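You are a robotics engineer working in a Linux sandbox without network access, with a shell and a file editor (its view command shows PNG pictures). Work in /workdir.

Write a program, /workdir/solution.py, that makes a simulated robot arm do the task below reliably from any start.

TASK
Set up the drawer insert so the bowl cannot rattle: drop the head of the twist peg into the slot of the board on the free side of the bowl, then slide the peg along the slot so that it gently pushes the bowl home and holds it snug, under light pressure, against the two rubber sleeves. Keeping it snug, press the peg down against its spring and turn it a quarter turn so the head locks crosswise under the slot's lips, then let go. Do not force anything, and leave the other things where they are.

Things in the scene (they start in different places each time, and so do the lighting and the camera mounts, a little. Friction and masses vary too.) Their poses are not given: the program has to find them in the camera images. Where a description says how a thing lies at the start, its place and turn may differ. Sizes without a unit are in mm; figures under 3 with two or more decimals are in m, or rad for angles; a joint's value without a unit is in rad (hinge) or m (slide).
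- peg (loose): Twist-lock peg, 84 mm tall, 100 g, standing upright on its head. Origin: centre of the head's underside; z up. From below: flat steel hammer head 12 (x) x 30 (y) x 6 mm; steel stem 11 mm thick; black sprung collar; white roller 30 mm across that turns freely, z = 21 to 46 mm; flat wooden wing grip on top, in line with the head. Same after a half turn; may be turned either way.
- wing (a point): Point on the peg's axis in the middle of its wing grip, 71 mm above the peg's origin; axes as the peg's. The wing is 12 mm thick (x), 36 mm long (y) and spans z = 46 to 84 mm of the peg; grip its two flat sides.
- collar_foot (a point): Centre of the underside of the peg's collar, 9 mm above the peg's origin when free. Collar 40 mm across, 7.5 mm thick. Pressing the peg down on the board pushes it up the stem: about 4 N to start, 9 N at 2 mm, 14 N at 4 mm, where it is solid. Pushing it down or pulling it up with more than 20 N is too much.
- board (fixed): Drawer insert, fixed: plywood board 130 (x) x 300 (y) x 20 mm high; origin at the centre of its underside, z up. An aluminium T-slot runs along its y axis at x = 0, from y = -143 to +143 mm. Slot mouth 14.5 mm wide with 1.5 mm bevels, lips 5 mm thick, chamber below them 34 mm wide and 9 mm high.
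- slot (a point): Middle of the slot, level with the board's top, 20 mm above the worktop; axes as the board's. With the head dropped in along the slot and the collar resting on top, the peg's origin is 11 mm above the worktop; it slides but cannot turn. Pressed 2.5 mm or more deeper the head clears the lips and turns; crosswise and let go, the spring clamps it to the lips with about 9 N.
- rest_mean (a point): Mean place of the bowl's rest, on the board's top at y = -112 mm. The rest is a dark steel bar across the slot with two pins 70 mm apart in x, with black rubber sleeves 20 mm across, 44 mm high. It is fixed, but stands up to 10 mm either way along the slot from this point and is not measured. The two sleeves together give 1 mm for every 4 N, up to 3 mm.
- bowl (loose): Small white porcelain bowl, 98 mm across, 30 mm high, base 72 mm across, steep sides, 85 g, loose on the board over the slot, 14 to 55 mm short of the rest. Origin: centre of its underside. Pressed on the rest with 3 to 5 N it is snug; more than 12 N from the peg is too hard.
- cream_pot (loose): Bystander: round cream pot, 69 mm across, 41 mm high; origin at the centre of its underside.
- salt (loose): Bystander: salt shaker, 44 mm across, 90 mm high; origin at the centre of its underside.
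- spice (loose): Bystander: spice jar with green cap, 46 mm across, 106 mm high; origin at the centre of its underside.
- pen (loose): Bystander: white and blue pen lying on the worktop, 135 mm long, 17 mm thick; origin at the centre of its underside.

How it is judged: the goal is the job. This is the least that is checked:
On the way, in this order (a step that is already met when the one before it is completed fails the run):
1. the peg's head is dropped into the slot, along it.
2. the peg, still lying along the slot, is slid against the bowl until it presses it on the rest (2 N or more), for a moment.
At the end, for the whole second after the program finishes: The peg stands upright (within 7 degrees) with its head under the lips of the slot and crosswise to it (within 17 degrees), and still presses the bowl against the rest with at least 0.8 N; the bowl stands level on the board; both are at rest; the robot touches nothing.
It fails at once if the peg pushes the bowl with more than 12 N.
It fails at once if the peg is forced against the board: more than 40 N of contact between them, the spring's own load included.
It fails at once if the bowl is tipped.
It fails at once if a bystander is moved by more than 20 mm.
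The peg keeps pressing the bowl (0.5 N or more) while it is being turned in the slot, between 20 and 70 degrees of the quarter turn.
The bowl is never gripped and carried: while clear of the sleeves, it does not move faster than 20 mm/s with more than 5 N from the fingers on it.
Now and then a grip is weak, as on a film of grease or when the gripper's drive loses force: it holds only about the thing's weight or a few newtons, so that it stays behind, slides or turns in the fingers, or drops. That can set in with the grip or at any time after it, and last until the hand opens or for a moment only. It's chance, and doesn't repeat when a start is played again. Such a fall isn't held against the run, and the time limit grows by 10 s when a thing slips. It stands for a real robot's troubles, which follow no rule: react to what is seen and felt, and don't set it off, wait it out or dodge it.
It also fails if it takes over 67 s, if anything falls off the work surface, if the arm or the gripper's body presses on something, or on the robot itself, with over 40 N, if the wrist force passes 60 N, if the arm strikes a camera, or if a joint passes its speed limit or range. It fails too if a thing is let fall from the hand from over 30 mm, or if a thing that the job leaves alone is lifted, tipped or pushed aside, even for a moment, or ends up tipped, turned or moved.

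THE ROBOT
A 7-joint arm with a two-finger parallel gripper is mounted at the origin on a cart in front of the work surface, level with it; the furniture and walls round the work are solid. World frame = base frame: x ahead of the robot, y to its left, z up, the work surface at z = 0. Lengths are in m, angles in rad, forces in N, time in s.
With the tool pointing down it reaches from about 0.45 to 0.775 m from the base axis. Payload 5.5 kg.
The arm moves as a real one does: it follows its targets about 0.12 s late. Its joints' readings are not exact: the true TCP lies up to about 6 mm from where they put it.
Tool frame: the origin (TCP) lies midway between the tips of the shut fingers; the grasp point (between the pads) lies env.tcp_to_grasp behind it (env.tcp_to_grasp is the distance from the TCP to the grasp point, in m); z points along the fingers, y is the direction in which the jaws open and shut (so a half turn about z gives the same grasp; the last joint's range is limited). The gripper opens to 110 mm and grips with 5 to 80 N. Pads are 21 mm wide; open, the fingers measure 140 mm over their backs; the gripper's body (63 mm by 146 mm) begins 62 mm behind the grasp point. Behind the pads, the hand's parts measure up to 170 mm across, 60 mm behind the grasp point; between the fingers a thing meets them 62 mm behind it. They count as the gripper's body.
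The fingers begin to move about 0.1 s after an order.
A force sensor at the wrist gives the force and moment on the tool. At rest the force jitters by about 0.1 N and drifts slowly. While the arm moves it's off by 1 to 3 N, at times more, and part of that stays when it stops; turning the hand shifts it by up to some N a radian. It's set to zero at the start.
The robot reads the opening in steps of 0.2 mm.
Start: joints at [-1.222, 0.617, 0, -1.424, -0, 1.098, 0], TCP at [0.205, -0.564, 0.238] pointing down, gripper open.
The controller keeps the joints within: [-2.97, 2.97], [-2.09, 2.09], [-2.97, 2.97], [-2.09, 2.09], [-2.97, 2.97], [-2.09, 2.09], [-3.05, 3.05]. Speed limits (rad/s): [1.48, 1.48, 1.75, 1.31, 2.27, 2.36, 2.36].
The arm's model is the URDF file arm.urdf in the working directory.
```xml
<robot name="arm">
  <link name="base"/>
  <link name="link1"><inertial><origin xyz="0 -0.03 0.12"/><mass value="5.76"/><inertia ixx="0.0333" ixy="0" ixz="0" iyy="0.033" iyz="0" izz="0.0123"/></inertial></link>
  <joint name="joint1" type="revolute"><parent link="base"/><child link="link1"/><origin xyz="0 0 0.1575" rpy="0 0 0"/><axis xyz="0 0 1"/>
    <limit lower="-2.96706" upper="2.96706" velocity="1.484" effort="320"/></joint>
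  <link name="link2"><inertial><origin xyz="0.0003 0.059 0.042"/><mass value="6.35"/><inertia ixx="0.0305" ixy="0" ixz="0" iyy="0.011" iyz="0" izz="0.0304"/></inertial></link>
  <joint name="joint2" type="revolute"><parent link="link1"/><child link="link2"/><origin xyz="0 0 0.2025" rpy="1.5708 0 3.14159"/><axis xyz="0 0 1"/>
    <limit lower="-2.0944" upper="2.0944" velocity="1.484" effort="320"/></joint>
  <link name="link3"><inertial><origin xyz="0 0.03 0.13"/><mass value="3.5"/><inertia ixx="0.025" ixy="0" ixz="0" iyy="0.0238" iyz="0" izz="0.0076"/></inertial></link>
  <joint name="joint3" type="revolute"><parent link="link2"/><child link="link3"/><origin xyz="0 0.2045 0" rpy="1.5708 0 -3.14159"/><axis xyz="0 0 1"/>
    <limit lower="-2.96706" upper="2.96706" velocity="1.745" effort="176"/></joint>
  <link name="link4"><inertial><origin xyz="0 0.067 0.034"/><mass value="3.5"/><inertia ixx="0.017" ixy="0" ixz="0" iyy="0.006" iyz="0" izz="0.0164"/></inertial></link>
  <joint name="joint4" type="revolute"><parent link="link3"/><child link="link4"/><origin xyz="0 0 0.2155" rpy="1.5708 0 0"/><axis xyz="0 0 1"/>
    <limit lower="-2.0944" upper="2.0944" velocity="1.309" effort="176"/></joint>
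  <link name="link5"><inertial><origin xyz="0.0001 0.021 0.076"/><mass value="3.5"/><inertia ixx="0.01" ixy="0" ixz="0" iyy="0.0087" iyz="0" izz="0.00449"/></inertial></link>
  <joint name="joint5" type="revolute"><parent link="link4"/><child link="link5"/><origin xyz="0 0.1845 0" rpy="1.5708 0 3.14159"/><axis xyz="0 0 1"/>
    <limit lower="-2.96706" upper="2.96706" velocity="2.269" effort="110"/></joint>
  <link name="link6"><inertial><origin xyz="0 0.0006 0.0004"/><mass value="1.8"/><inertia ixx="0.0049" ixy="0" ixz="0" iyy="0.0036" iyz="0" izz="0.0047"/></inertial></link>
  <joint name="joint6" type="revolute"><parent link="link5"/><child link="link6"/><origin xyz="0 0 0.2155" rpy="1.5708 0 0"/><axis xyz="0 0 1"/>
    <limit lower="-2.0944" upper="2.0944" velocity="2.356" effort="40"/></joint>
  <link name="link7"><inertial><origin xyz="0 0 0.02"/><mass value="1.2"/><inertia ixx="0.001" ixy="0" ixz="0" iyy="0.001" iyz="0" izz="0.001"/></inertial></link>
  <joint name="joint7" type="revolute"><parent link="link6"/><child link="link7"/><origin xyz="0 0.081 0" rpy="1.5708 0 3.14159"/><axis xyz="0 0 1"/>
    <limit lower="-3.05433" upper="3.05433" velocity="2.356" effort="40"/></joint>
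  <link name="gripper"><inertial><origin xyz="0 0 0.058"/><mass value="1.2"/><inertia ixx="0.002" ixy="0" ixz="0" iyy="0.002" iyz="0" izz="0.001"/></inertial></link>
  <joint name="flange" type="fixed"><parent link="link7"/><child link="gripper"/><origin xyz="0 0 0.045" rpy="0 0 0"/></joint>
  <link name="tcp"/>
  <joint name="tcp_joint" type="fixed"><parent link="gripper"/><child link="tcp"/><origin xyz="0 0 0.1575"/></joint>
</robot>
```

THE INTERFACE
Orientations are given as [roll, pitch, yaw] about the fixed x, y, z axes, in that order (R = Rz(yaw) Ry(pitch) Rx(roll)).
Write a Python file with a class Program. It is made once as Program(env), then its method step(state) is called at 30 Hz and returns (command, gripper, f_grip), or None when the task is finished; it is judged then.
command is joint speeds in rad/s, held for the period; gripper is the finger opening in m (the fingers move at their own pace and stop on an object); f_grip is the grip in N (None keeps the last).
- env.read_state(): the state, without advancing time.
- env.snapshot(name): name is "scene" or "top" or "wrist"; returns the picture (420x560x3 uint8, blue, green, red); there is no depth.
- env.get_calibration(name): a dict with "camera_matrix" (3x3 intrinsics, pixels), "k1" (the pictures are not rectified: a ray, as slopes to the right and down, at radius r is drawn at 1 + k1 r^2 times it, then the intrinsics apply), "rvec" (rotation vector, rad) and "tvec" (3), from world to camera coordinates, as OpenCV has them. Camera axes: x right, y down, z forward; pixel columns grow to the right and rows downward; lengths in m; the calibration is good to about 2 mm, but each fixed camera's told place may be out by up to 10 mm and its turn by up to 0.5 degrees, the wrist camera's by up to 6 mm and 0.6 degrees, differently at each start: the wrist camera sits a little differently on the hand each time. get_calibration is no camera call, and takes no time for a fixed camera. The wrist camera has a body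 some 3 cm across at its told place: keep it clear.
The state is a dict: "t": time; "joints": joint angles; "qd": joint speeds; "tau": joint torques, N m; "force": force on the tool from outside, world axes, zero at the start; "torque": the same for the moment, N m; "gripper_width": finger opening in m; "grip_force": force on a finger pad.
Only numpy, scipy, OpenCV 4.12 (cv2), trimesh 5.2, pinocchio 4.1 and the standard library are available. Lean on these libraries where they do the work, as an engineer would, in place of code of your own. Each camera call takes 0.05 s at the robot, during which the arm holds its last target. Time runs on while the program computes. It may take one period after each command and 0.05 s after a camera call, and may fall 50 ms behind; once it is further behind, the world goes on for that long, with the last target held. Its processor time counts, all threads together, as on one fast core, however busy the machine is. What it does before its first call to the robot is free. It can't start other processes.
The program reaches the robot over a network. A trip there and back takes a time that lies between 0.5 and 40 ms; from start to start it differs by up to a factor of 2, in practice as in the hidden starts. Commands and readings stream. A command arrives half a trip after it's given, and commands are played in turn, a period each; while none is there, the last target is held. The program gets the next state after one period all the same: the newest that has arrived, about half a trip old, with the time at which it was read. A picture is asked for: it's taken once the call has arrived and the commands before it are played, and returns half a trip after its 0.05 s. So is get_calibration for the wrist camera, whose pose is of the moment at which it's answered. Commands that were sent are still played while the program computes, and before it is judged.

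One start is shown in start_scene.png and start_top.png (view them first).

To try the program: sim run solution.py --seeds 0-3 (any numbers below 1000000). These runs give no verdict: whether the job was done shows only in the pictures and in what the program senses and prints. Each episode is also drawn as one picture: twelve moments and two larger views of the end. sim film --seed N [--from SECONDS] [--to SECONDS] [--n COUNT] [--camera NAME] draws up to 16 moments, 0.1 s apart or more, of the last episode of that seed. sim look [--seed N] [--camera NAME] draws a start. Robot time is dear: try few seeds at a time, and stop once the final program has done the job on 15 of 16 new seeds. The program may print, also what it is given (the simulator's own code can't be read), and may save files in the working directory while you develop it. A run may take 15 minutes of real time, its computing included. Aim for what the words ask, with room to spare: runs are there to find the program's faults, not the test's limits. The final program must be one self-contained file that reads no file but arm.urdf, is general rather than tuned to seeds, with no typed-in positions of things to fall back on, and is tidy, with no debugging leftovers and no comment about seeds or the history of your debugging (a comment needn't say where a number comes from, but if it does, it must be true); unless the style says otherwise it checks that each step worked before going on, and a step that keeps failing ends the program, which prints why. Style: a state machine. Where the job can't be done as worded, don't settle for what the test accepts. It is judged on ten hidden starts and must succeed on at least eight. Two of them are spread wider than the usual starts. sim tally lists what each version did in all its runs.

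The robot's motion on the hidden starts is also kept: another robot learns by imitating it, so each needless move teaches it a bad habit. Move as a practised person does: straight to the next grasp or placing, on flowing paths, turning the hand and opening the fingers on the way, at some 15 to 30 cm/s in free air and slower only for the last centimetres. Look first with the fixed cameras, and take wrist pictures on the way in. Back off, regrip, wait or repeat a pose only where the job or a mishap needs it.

View /workdir/start_scene.png

View /workdir/start_top.png

```bash
cd /workdir; ls -la; sim --help; sim run --help; sim film --help; sim look --help; nproc; which python python3; python3 -c "import cv2,pinocchio,scipy;print(cv2.__version__)"; python3 -c "import matplotlib"
```

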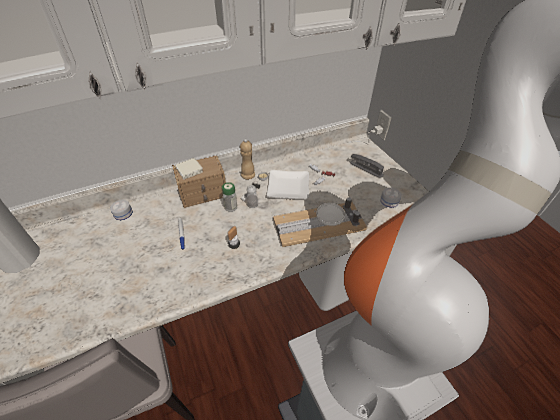

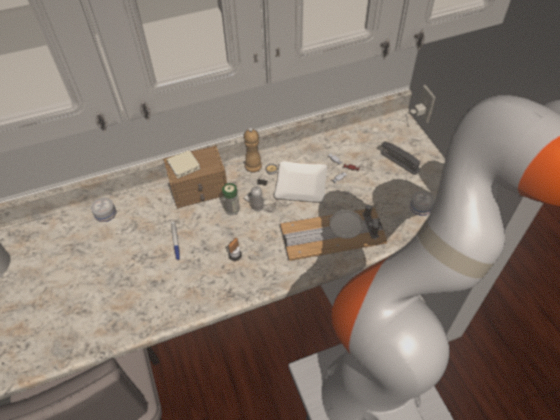

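```text
total 724
drwxr-xr-x  3 agent agent   4096 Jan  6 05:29 .
drwxr-xr-x 23 root  root    4096 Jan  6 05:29 ..
-rw-r--r--  1 agent agent   3287 Jan  1  1970 arm.urdf
drwxr-xr-x  2 agent agent   4096 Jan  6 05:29 pics
-rw-r--r--  1 agent agent 358283 Jan  1  1970 start_scene.png
-rw-r--r--  1 agent agent 363294 Jan  1  1970 start_top.png
usage: sim [-h] {run,look,film,tally} ...

positional arguments:
  {run,look,film,tally}

options:
  -h, --help            show this help message and exit
usage: sim run [-h] [--seeds SEEDS] [--film] program

positional arguments:
  program

options:
  -h, --help     show this help message and exit
  --seeds SEEDS
  --film
usage: sim film [-h] [--seed SEED] [--from START] [--to STOP] [--n N]
                [--camera CAMERA]

options:
  -h, --help       show this help message and exit
  --seed SEED
  --from START
  --to STOP
  --n N
  --camera CAMERA
usage: sim look [-h] [--seed SEED] [--camera CAMERA]

options:
  -h, --help       show this help message and exit
  --seed SEED
  --camera CAMERA
4
/bin/python
/bin/python3
4.12.0
Traceback (most recent call last):
  File "<string>", line 1, in <module>
    import matplotlib
ModuleNotFoundError: No module named 'matplotlib'
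```

```bash
cd /workdir; cat > probe.py <<'E'
import numpy as np, cv2, pickle, os, time
class Program:
    def __init__(s, env):
        s.env=env
        print([a for a in dir(env) if not a.startswith('_')], env.tcp_to_grasp)
        st=env.read_state(); print(st)
        d={'st':st}
        for n in ('scene','top','wrist'):
            d[n]=env.snapshot(n); d[n+'_c']=env.get_calibration(n); print(n,d[n+'_c'], env.read_state()['t'])
        os.makedirs('data',exist_ok=True)
        k=len([f for f in os.listdir('data') if f.startswith('start')])
        pickle.dump(d,open('data/start_%d.pkl'%(time.time()*1000%1e9),'wb'))
    def step(s,st): return None
E
time sim run probe.py --seeds 0-1; ls data pics; sim look --seed 2; sim look --seed 0 --camera wrist
```

```text
seed 0: ran (1.45 s)
  peaks (forces smoothed over 0.04 s; joint_speed as a share of its limit): {'wrist_N': 0.03, 'joint_speed': 0.0}
  printed:
    ['IKError', 'get_calibration', 'read_state', 'snapshot', 'tcp_to_grasp'] 0.0125
    {'t': 0.0, 'joints': array([-1.22203061e+00,  6.17283092e-01,  5.86500957e-05, -1.42438792e+00,
           -3.92727307e-08,  1.09821836e+00,  5.79782448e-05]), 'qd': array([-8.16257563e-04, -4.01551096e-04, -6.27152822e-04,  9.33529543e-05,
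            3.76854553e-04,  1.83382560e-03,  7.53502577e-06]), 'tau': array([-1.43308940e-03, -5.99694416e+01, -3.75123839e-01,  2.48089191e+01,
           -6.33633713e-01, -1.47068876e-02,  3.76197652e-03]), 'force': array([0., 0., 0.]), 'torque': array([-0.00435435, -0.00281655, -0.00654963]), 'grip_force': 0.0, 'gripper_width': 0.110432}
    scene {'camera_matrix': array([[321.86728269,   0.        , 274.66924253],
           [  0.        , 321.86728269, 209.80706991],
           [  0.        ,   0.        ,   1.        ]]), 'k1': -0.06545845050657585, 'rvec': array([ 1.30933839, -2.21479042,  0.90316034]), 'tvec': array([0.23176195, 0.36643623, 0.78017936])} 0.05
    top {'camera_matrix': array([[528.2150295 ,   0.        , 287.74583241],
           [  0.        , 528.2150295 , 214.4987107 ],
           [  0.        ,   0.        ,   1.        ]]), 'k1': 0.020561292953789622, 'rvec': array([ 1.52954536, -2.21622605,  0.7291608 ]), 'tvec': array([0.20785335, 0.44970833, 1.29837063])} 0.1
    wrist {'camera_matrix': array([[380.14173861,   0.        , 281.64946312],
           [  0.        , 380.14173861, 203.04547748],
           [  0.        ,   0.        ,   1.        ]]), 'k1': -0.08685625742765053, 'rvec': array([-0.53177947,  3.01538316,  0.43277345]), 'tvec': array([0.00908922, 0.53891898, 0.54906313])} 0.15
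seed 1: ran (1.46 s)
  peaks (forces smoothed over 0.04 s; joint_speed as a share of its limit): {'wrist_N': 0.03, 'joint_speed': 0.0}
  printed:
    ['IKError', 'get_calibration', 'read_state', 'snapshot', 'tcp_to_grasp'] 0.0125
    {'t': 0.0, 'joints': array([-1.22199346e+00,  6.17317135e-01,  6.84561182e-06, -1.42442490e+00,
            1.04542358e-05,  1.09831662e+00, -1.54450766e-05]), 'qd': array([-0.00070534, -0.00011986,  0.00082   ,  0.00074955,  0.00047207,
            0.00125807,  0.00022485]), 'tau': array([-8.74187795e-04, -5.99652828e+01, -3.73124572e-01,  2.48138696e+01,
           -6.29929144e-01, -1.31096328e-02,  3.69686155e-03]), 'force': array([0., 0., 0.]), 'torque': array([ 0.00646324, -0.01478759,  0.00437506]), 'grip_force': 0.0, 'gripper_width': 0.110432}
    scene {'camera_matrix': array([[321.86728269,   0.        , 274.66924253],
           [  0.        , 321.86728269, 209.80706991],
           [  0.        ,   0.        ,   1.        ]]), 'k1': -0.06545845050657585, 'rvec': array([ 1.36436277, -2.16838109,  0.90895629]), 'tvec': array([0.25825437, 0.38880844, 0.76468476])} 0.05
    top {'camera_matrix': array([[528.2150295 ,   0.        , 287.74583241],
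           [  0.        , 528.2150295 , 214.4987107 ],
           [  0.        ,   0.        ,   1.        ]]), 'k1': 0.020561292953789622, 'rvec': array([ 1.48387725, -2.25821057,  0.70565037]), 'tvec': array([0.20754634, 0.41385364, 1.30144224])} 0.1
    wrist {'camera_matrix': array([[380.14173861,   0.        , 281.64946312],
           [  0.        , 380.14173861, 203.04547748],
           [  0.        ,   0.        ,   1.        ]]), 'k1': -0.08685625742765053, 'rvec': array([-0.53177942,  3.01538306,  0.43277375]), 'tvec': array([0.00908787, 0.53891707, 0.54906962])} 0.1583
2 run
data:
start_213390928.pkl
start_213390938.pkl

pics:
picture: /workdir/pics/look_1.png
picture: /workdir/pics/look_2.png

real	0m5.396s
user	0m0.022s
sys	0m0.004s
```

View /workdir/pics/look_1.png

View /workdir/pics/look_2.png

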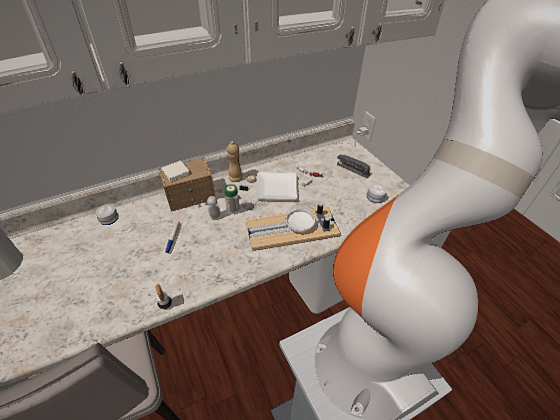

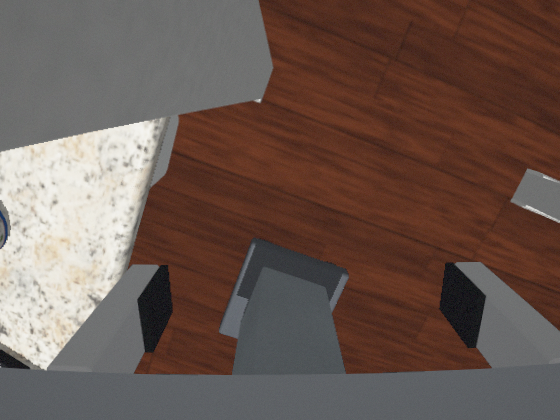

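```bash
cd /workdir; rm data/*; cat > probe.py <<'E'
import numpy as np, cv2, pickle, os, time
class Program:
    def __init__(s, env):
        st=env.read_state()
        d={'st':st}
        for n in ('scene','top','wrist'):
            d[n]=env.snapshot(n); d[n+'_c']=env.get_calibration(n)
        name='start_%06d'%(abs(d['top_c']['rvec'][0])*1e9%1e6)
        print(name, env.read_state()['t'])
        pickle.dump(d,open('data/%s.pkl'%name,'wb'))
    def step(s,st): return None
E
sim run probe.py --seeds 0-19 > probe.log; cat probe.log | grep -E "^seed|start_" | paste - - ; cat > ren.py <<'E'
import re,os
t=open('probe.log').read()
for s,n in re.findall(r'seed (\d+):.*?(start_\d+)',t,re.S): os.rename('data/%s.pkl'%n,'data/s%s.pkl'%s)
E
python ren.py
cat > common.py <<'E'
import numpy as np, cv2, pickle
def load(s): return pickle.load(open('data/s%d.pkl'%s,'rb'))
def proj(c,P):
    R=cv2.Rodrigues(np.array(c['rvec']))[0]; X=np.asarray(P)@R.T+c['tvec']
    u=X[...,:2]/X[...,2:]; u=u*(1+c['k1']*(u**2).sum(-1,keepdims=True)); K=c['camera_matrix']
    return u*[K[0,0],K[1,1]]+K[:2,2]
def campos(c):
    R=cv2.Rodrigues(np.array(c['rvec']))[0]; return -R.T@c['tvec'],R
def ortho(img,c,z,x0=0.3,x1=0.95,y0=-0.55,y1=0.55,res=0.001):
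    xs=np.arange(x1,x0,-res); ys=np.arange(y1,y0,-res)
    X,Y=np.meshgrid(xs,ys,indexing='ij'); uv=proj(c,np.stack([X,Y,0*X+z],-1)).astype(np.float32)
    return cv2.remap(img,uv[...,0],uv[...,1],cv2.INTER_CUBIC)
E
python - <<'E'
from common import *
d=load(0)
for n in ('scene','top','wrist'): print(n,campos(d[n+'_c']))
ims=[]
for s in range(20):
    d=load(s); o=ortho(d['top'],d['top_c'],0.0,res=0.002); cv2.putText(o,str(s),(5,20),0,0.7,(0,0,255),2); ims.append(o)
cv2.imwrite('pics/m.png',np.vstack([np.hstack(ims[i:i+3]) for i in range(0,12,3)]))
cv2.imwrite('pics/m2.png',np.vstack([np.hstack(ims[i:i+2]) for i in range(12,20,2)]))
d=load(0)
o=np.vstack([ortho(d[n],d[n+'_c'],0.0,y0=-0.7,y1=0.7,x0=0.25) for n in('top','scene')])
cv2.imwrite('pics/o.png',o)
E
```

```text
seed 0: ran (1.45 s)	    start_545364 0.15
seed 1: ran (1.46 s)	    start_877247 0.1583
seed 2: ran (1.46 s)	    start_893148 0.1583
seed 3: ran (1.46 s)	    start_345486 0.1583
seed 4: ran (1.46 s)	    start_665310 0.1583
seed 5: ran (1.46 s)	    start_165803 0.1583
seed 6: ran (1.45 s)	    start_430842 0.15
seed 7: ran (1.46 s)	    start_542922 0.1583
seed 8: ran (1.45 s)	    start_618976 0.15
seed 9: ran (1.46 s)	    start_285303 0.1583
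seed 10: ran (1.46 s)	    start_039135 0.1583
seed 11: ran (1.46 s)	    start_640519 0.1583
seed 12: ran (1.45 s)	    start_484972 0.15
seed 13: ran (1.46 s)	    start_542887 0.1583
seed 14: ran (1.45 s)	    start_188047 0.15
seed 15: ran (1.45 s)	    start_627950 0.15
seed 16: ran (1.45 s)	    start_227400 0.15
seed 17: ran (1.46 s)	    start_412461 0.1583
seed 18: ran (1.46 s)	    start_311930 0.1583
seed 19: ran (1.45 s)	    start_459244 0.15
scene (array([-0.1584634 ,  0.32742036,  0.81507926]), array([[-0.47360909, -0.88044148, -0.02274281],
       [-0.61347129,  0.34830785, -0.70875568],
       [ 0.6319394 , -0.32172107, -0.70508733]]))
top (array([-0.30292988,  0.34352328,  1.31203359]), array([[-0.35596352, -0.93449101,  0.0040655 ],
       [-0.7543528 ,  0.28477255, -0.59148664],
       [ 0.5515812 , -0.21361449, -0.80630455]]))
wrist (array([ 0.23822419, -0.62797626,  0.37534204]), array([[-9.39678823e-01, -3.42058033e-01, -1.04758924e-04],
       [-3.28280123e-01,  9.01742945e-01,  2.81232682e-01],
       [-9.61034323e-02,  2.64302786e-01, -9.59639603e-01]]))
```

View /workdir/pics/m.png

View /workdir/pics/m2.png

View /workdir/pics/o.png

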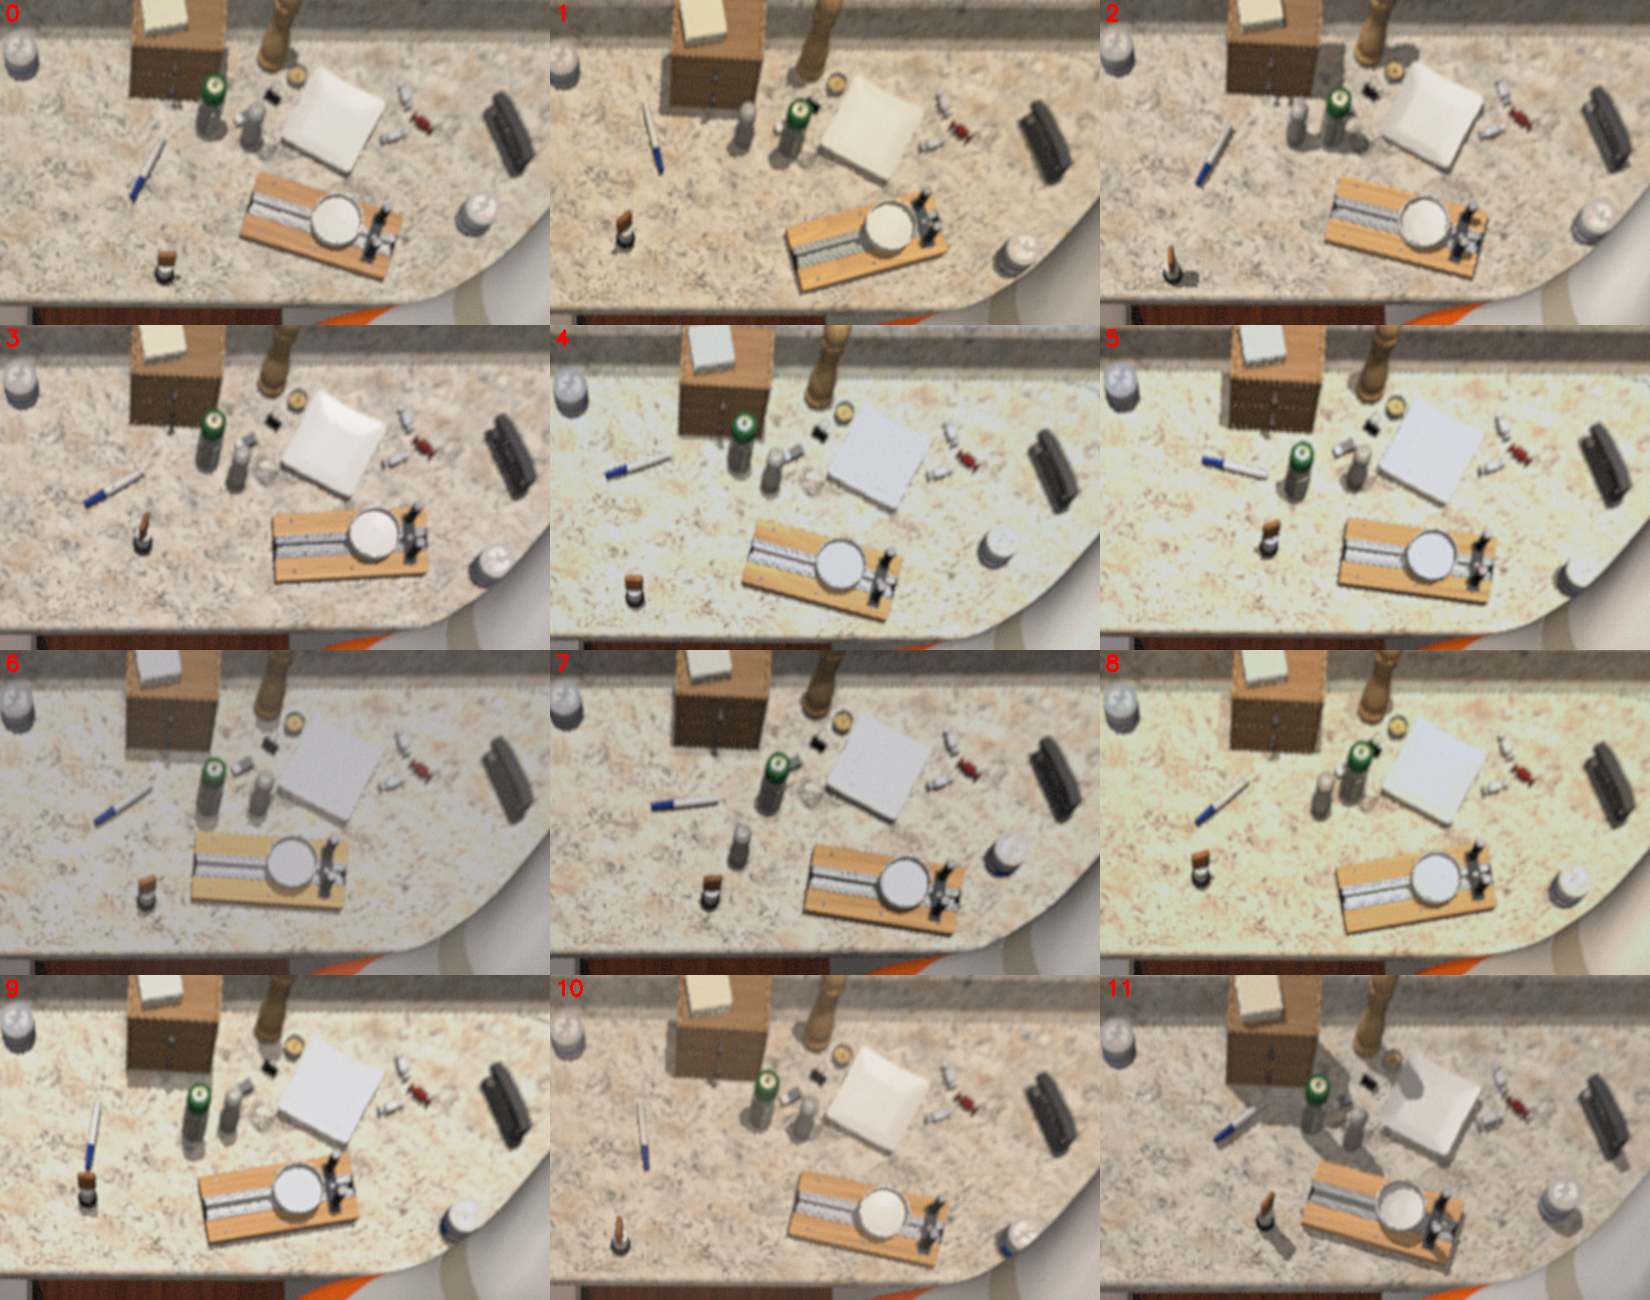

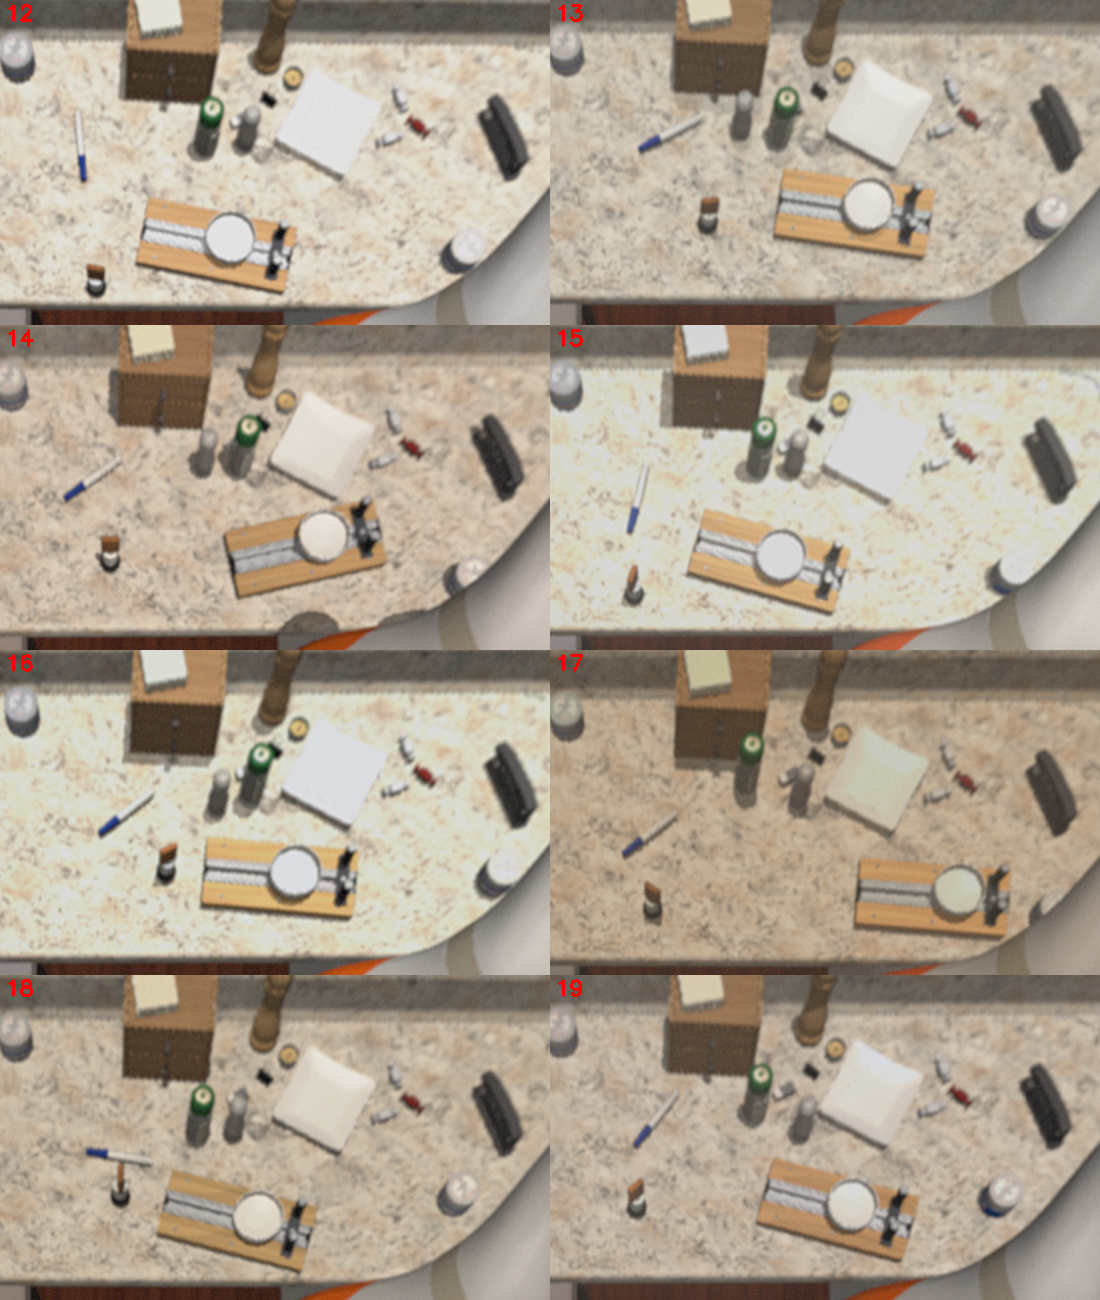

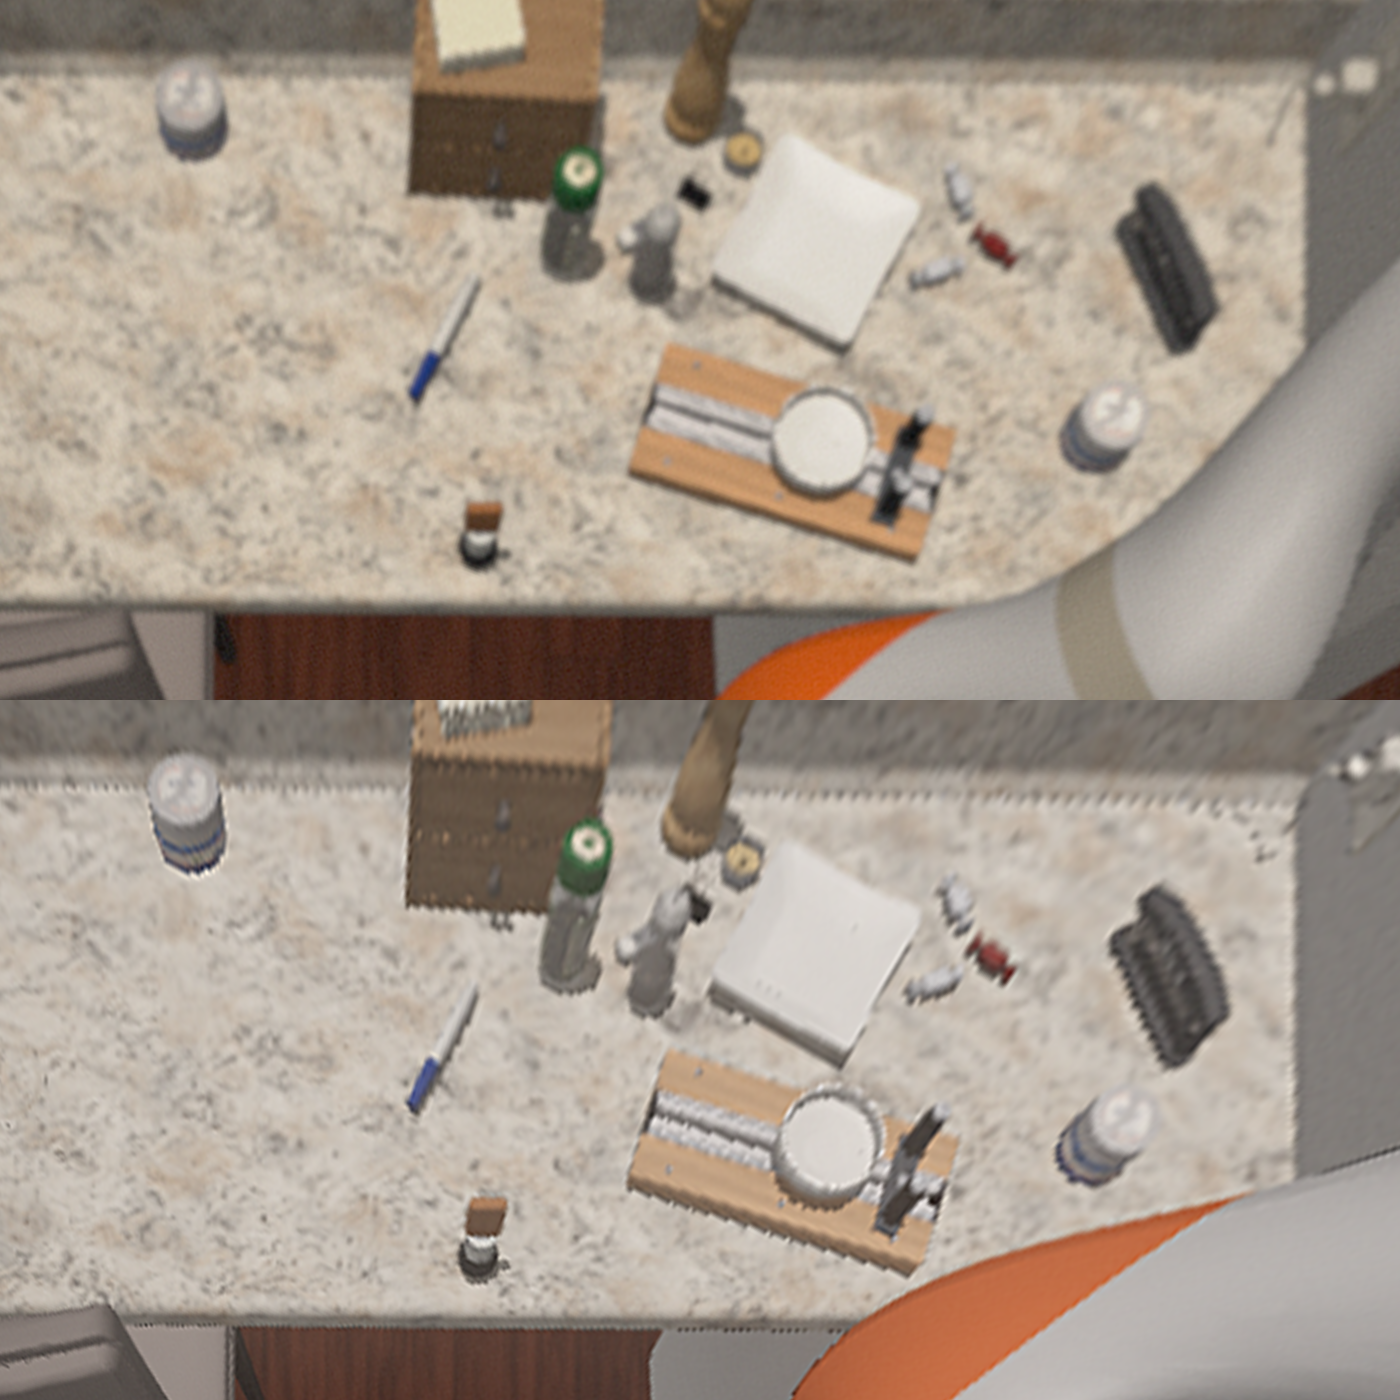

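```bash
cd /workdir; python - <<'E'
from common import *
d=load(0)
cv2.imwrite('pics/a.png',np.vstack([cv2.resize(d[n][:210],None,fx=3,fy=3,interpolation=cv2.INTER_CUBIC) for n in('top','scene')]))
ims=[cv2.resize(load(s)['wrist'][235:400],None,fx=3,fy=3,interpolation=cv2.INTER_CUBIC) for s in (0,1,6,11)]
cv2.imwrite('pics/b.png',np.vstack(ims))
E
```

View /workdir/pics/a.png

View /workdir/pics/b.png

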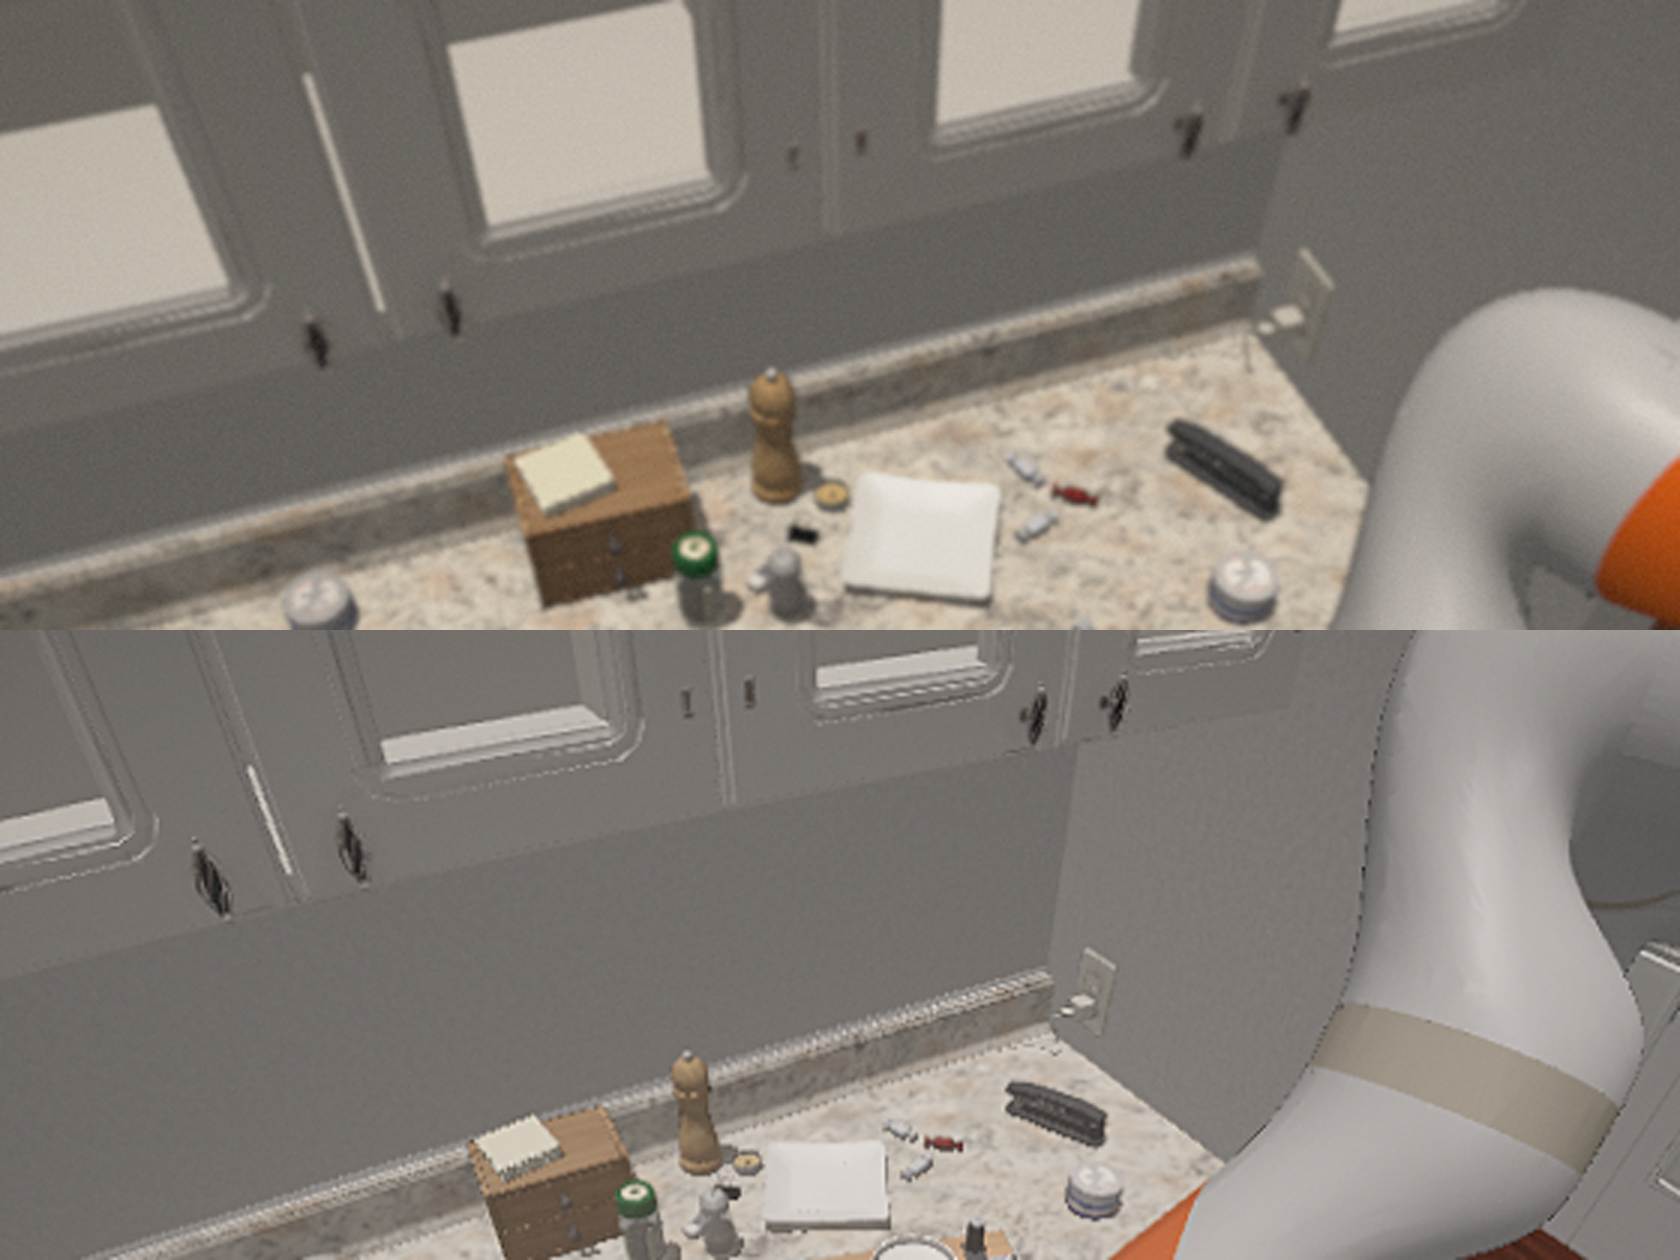

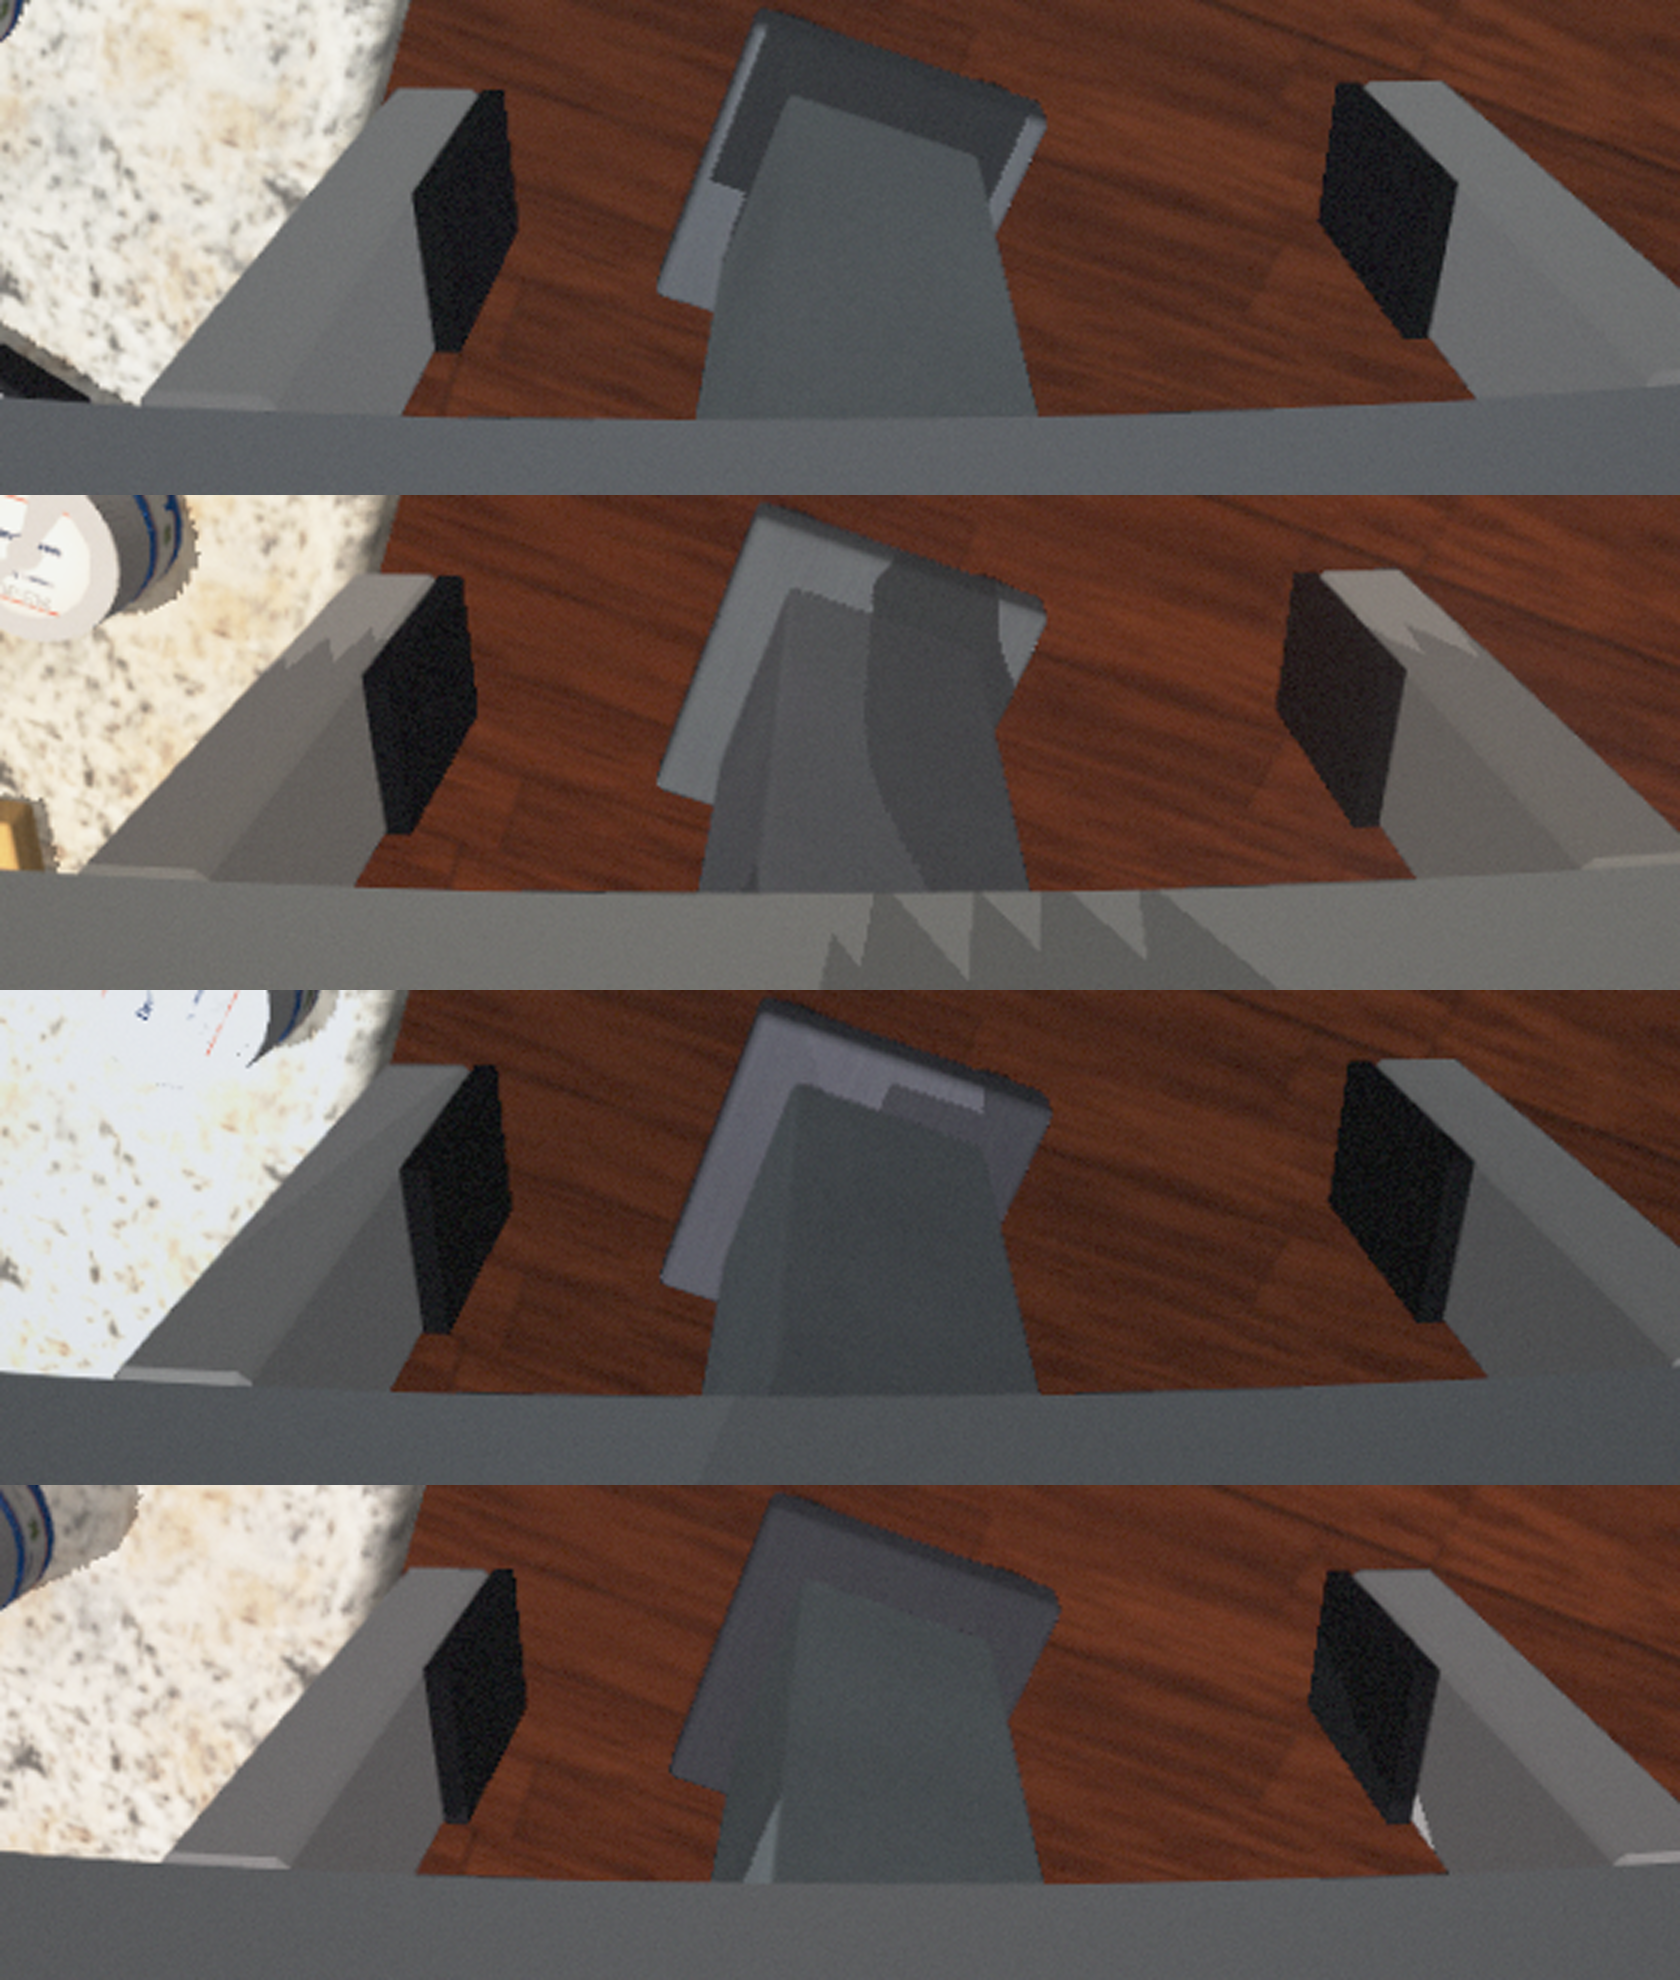

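```bash
cd /workdir; cat >> common.py <<'E'
def ray(c,uv):
    K=c['camera_matrix']; d=(np.array(uv,float)-K[:2,2])/K[0,0]; u=d.copy()
    for _ in range(8): u=d/(1+c['k1']*(u@u))
    o,R=campos(c); v=R.T@np.r_[u,1]; return o,v/np.linalg.norm(v)
def tri(rs):
    A=sum(np.eye(3)-np.outer(v,v) for o,v in rs); b=sum((np.eye(3)-np.outer(v,v))@o for o,v in rs); return np.linalg.solve(A,b)
E
python - <<'E'
from common import *
import pinocchio as pin
np.set_printoptions(precision=4,suppress=True)
d=load(0)
for a,b in [((450,305),(350,220)),((1188,135),(1035,85)),((832,236),(729,174)),((1255,330),(1052,405)),((860,143),(749,62))]:
    print(tri([ray(d['top_c'],np.array(a)/3),ray(d['scene_c'],np.array(b)/3)]))
m=pin.buildModelFromUrdf('arm.urdf'); da=m.createData(); f=m.getFrameId('tcp')
for s in range(4):
    d=load(s)
    pin.framesForwardKinematics(m,da,d['st']['joints']); T=da.oMf[f].homogeneous
    o,R=campos(d['wrist_c']); C=np.eye(4); C[:3,:3]=R.T; C[:3,3]=o
    print(T if s==0 else '', np.linalg.inv(T)@C, d['st']['gripper_width'],d['wrist_c']['camera_matrix'][0],d['wrist_c']['k1'])
for s in range(20): print(campos(load(s)['top_c'])[0],campos(load(s)['scene_c'])[0],load(s)['st']['gripper_width'])
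E
```

```text
[0.5772 0.3092 0.5671]
[ 0.5579 -0.2537  0.5724]
[0.5853 0.024  0.5382]
[ 0.915  -0.6577 -0.0622]
[0.5772 0.0042 0.62  ]
[[-0.3417  0.9398  0.0006  0.2051]
 [ 0.9398  0.3417 -0.0016 -0.5639]
 [-0.0017  0.     -1.      0.2375]
 [ 0.      0.      0.      1.    ]] [[-0.0004  0.9592  0.2829 -0.0718]
 [-1.     -0.0004 -0.      0.0093]
 [ 0.0001 -0.2829  0.9592 -0.1377]
 [ 0.      0.      0.      1.    ]] 0.110432 [380.1417   0.     281.6495] -0.08685625742765053
 [[-0.0003  0.9592  0.2827 -0.0718]
 [-1.     -0.0003  0.      0.0092]
 [ 0.0001 -0.2827  0.9592 -0.1377]
 [ 0.      0.      0.      1.    ]] 0.110432 [380.1417   0.     281.6495] -0.08685625742765053
 [[-0.0002  0.9592  0.2827 -0.0718]
 [-1.     -0.0002  0.      0.0092]
 [ 0.0001 -0.2827  0.9592 -0.1377]
 [ 0.      0.      0.      1.    ]] 0.110432 [380.1417   0.     281.6495] -0.08685625742765053
 [[-0.0003  0.9592  0.2828 -0.0718]
 [-1.     -0.0003 -0.      0.0092]
 [ 0.0001 -0.2828  0.9592 -0.1377]
 [ 0.      0.      0.      1.    ]] 0.110432 [380.1417   0.     281.6495] -0.08685625742765053
[-0.3029  0.3435  1.312 ] [-0.1585  0.3274  0.8151] 0.110432
[-0.3081  0.3343  1.3044] [-0.1406  0.347   0.8139] 0.110432
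[-0.3183  0.3249  1.3377] [-0.1644  0.3303  0.8197] 0.110432
[-0.3035  0.3247  1.3318] [-0.1536  0.3429  0.8243] 0.110432
[-0.3051  0.332   1.2992] [-0.1475  0.3525  0.8392] 0.110432
[-0.3294  0.3314  1.3304] [-0.1497  0.3576  0.8147] 0.110432
[-0.3234  0.3137  1.3342] [-0.1398  0.3587  0.8399] 0.110432
[-0.3078  0.3412  1.3021] [-0.1735  0.3374  0.8095] 0.110432
[-0.3306  0.336   1.3262] [-0.171   0.3493  0.8326] 0.110432
[-0.3293  0.3289  1.3302] [-0.1644  0.3618  0.8138] 0.110432
[-0.3165  0.3253  1.3356] [-0.1717  0.3522  0.8129] 0.110432
[-0.3307  0.3299  1.3039] [-0.1719  0.3522  0.8329] 0.110432
[-0.3269  0.3242  1.3343] [-0.1429  0.3458  0.8267] 0.110432
[-0.3057  0.3188  1.3142] [-0.1559  0.3485  0.815 ] 0.110432
[-0.3303  0.3307  1.3044] [-0.154   0.3462  0.8113] 0.110432
[-0.3237  0.3153  1.3046] [-0.1784  0.3412  0.8077] 0.110432
[-0.3349  0.3265  1.3355] [-0.1607  0.3256  0.8265] 0.110432
[-0.311   0.341   1.3007] [-0.1484  0.3387  0.8182] 0.110432
[-0.3338  0.3191  1.3252] [-0.1514  0.3416  0.831 ] 0.110432
[-0.3224  0.3246  1.3303] [-0.1548  0.3269  0.8286] 0.110432
```

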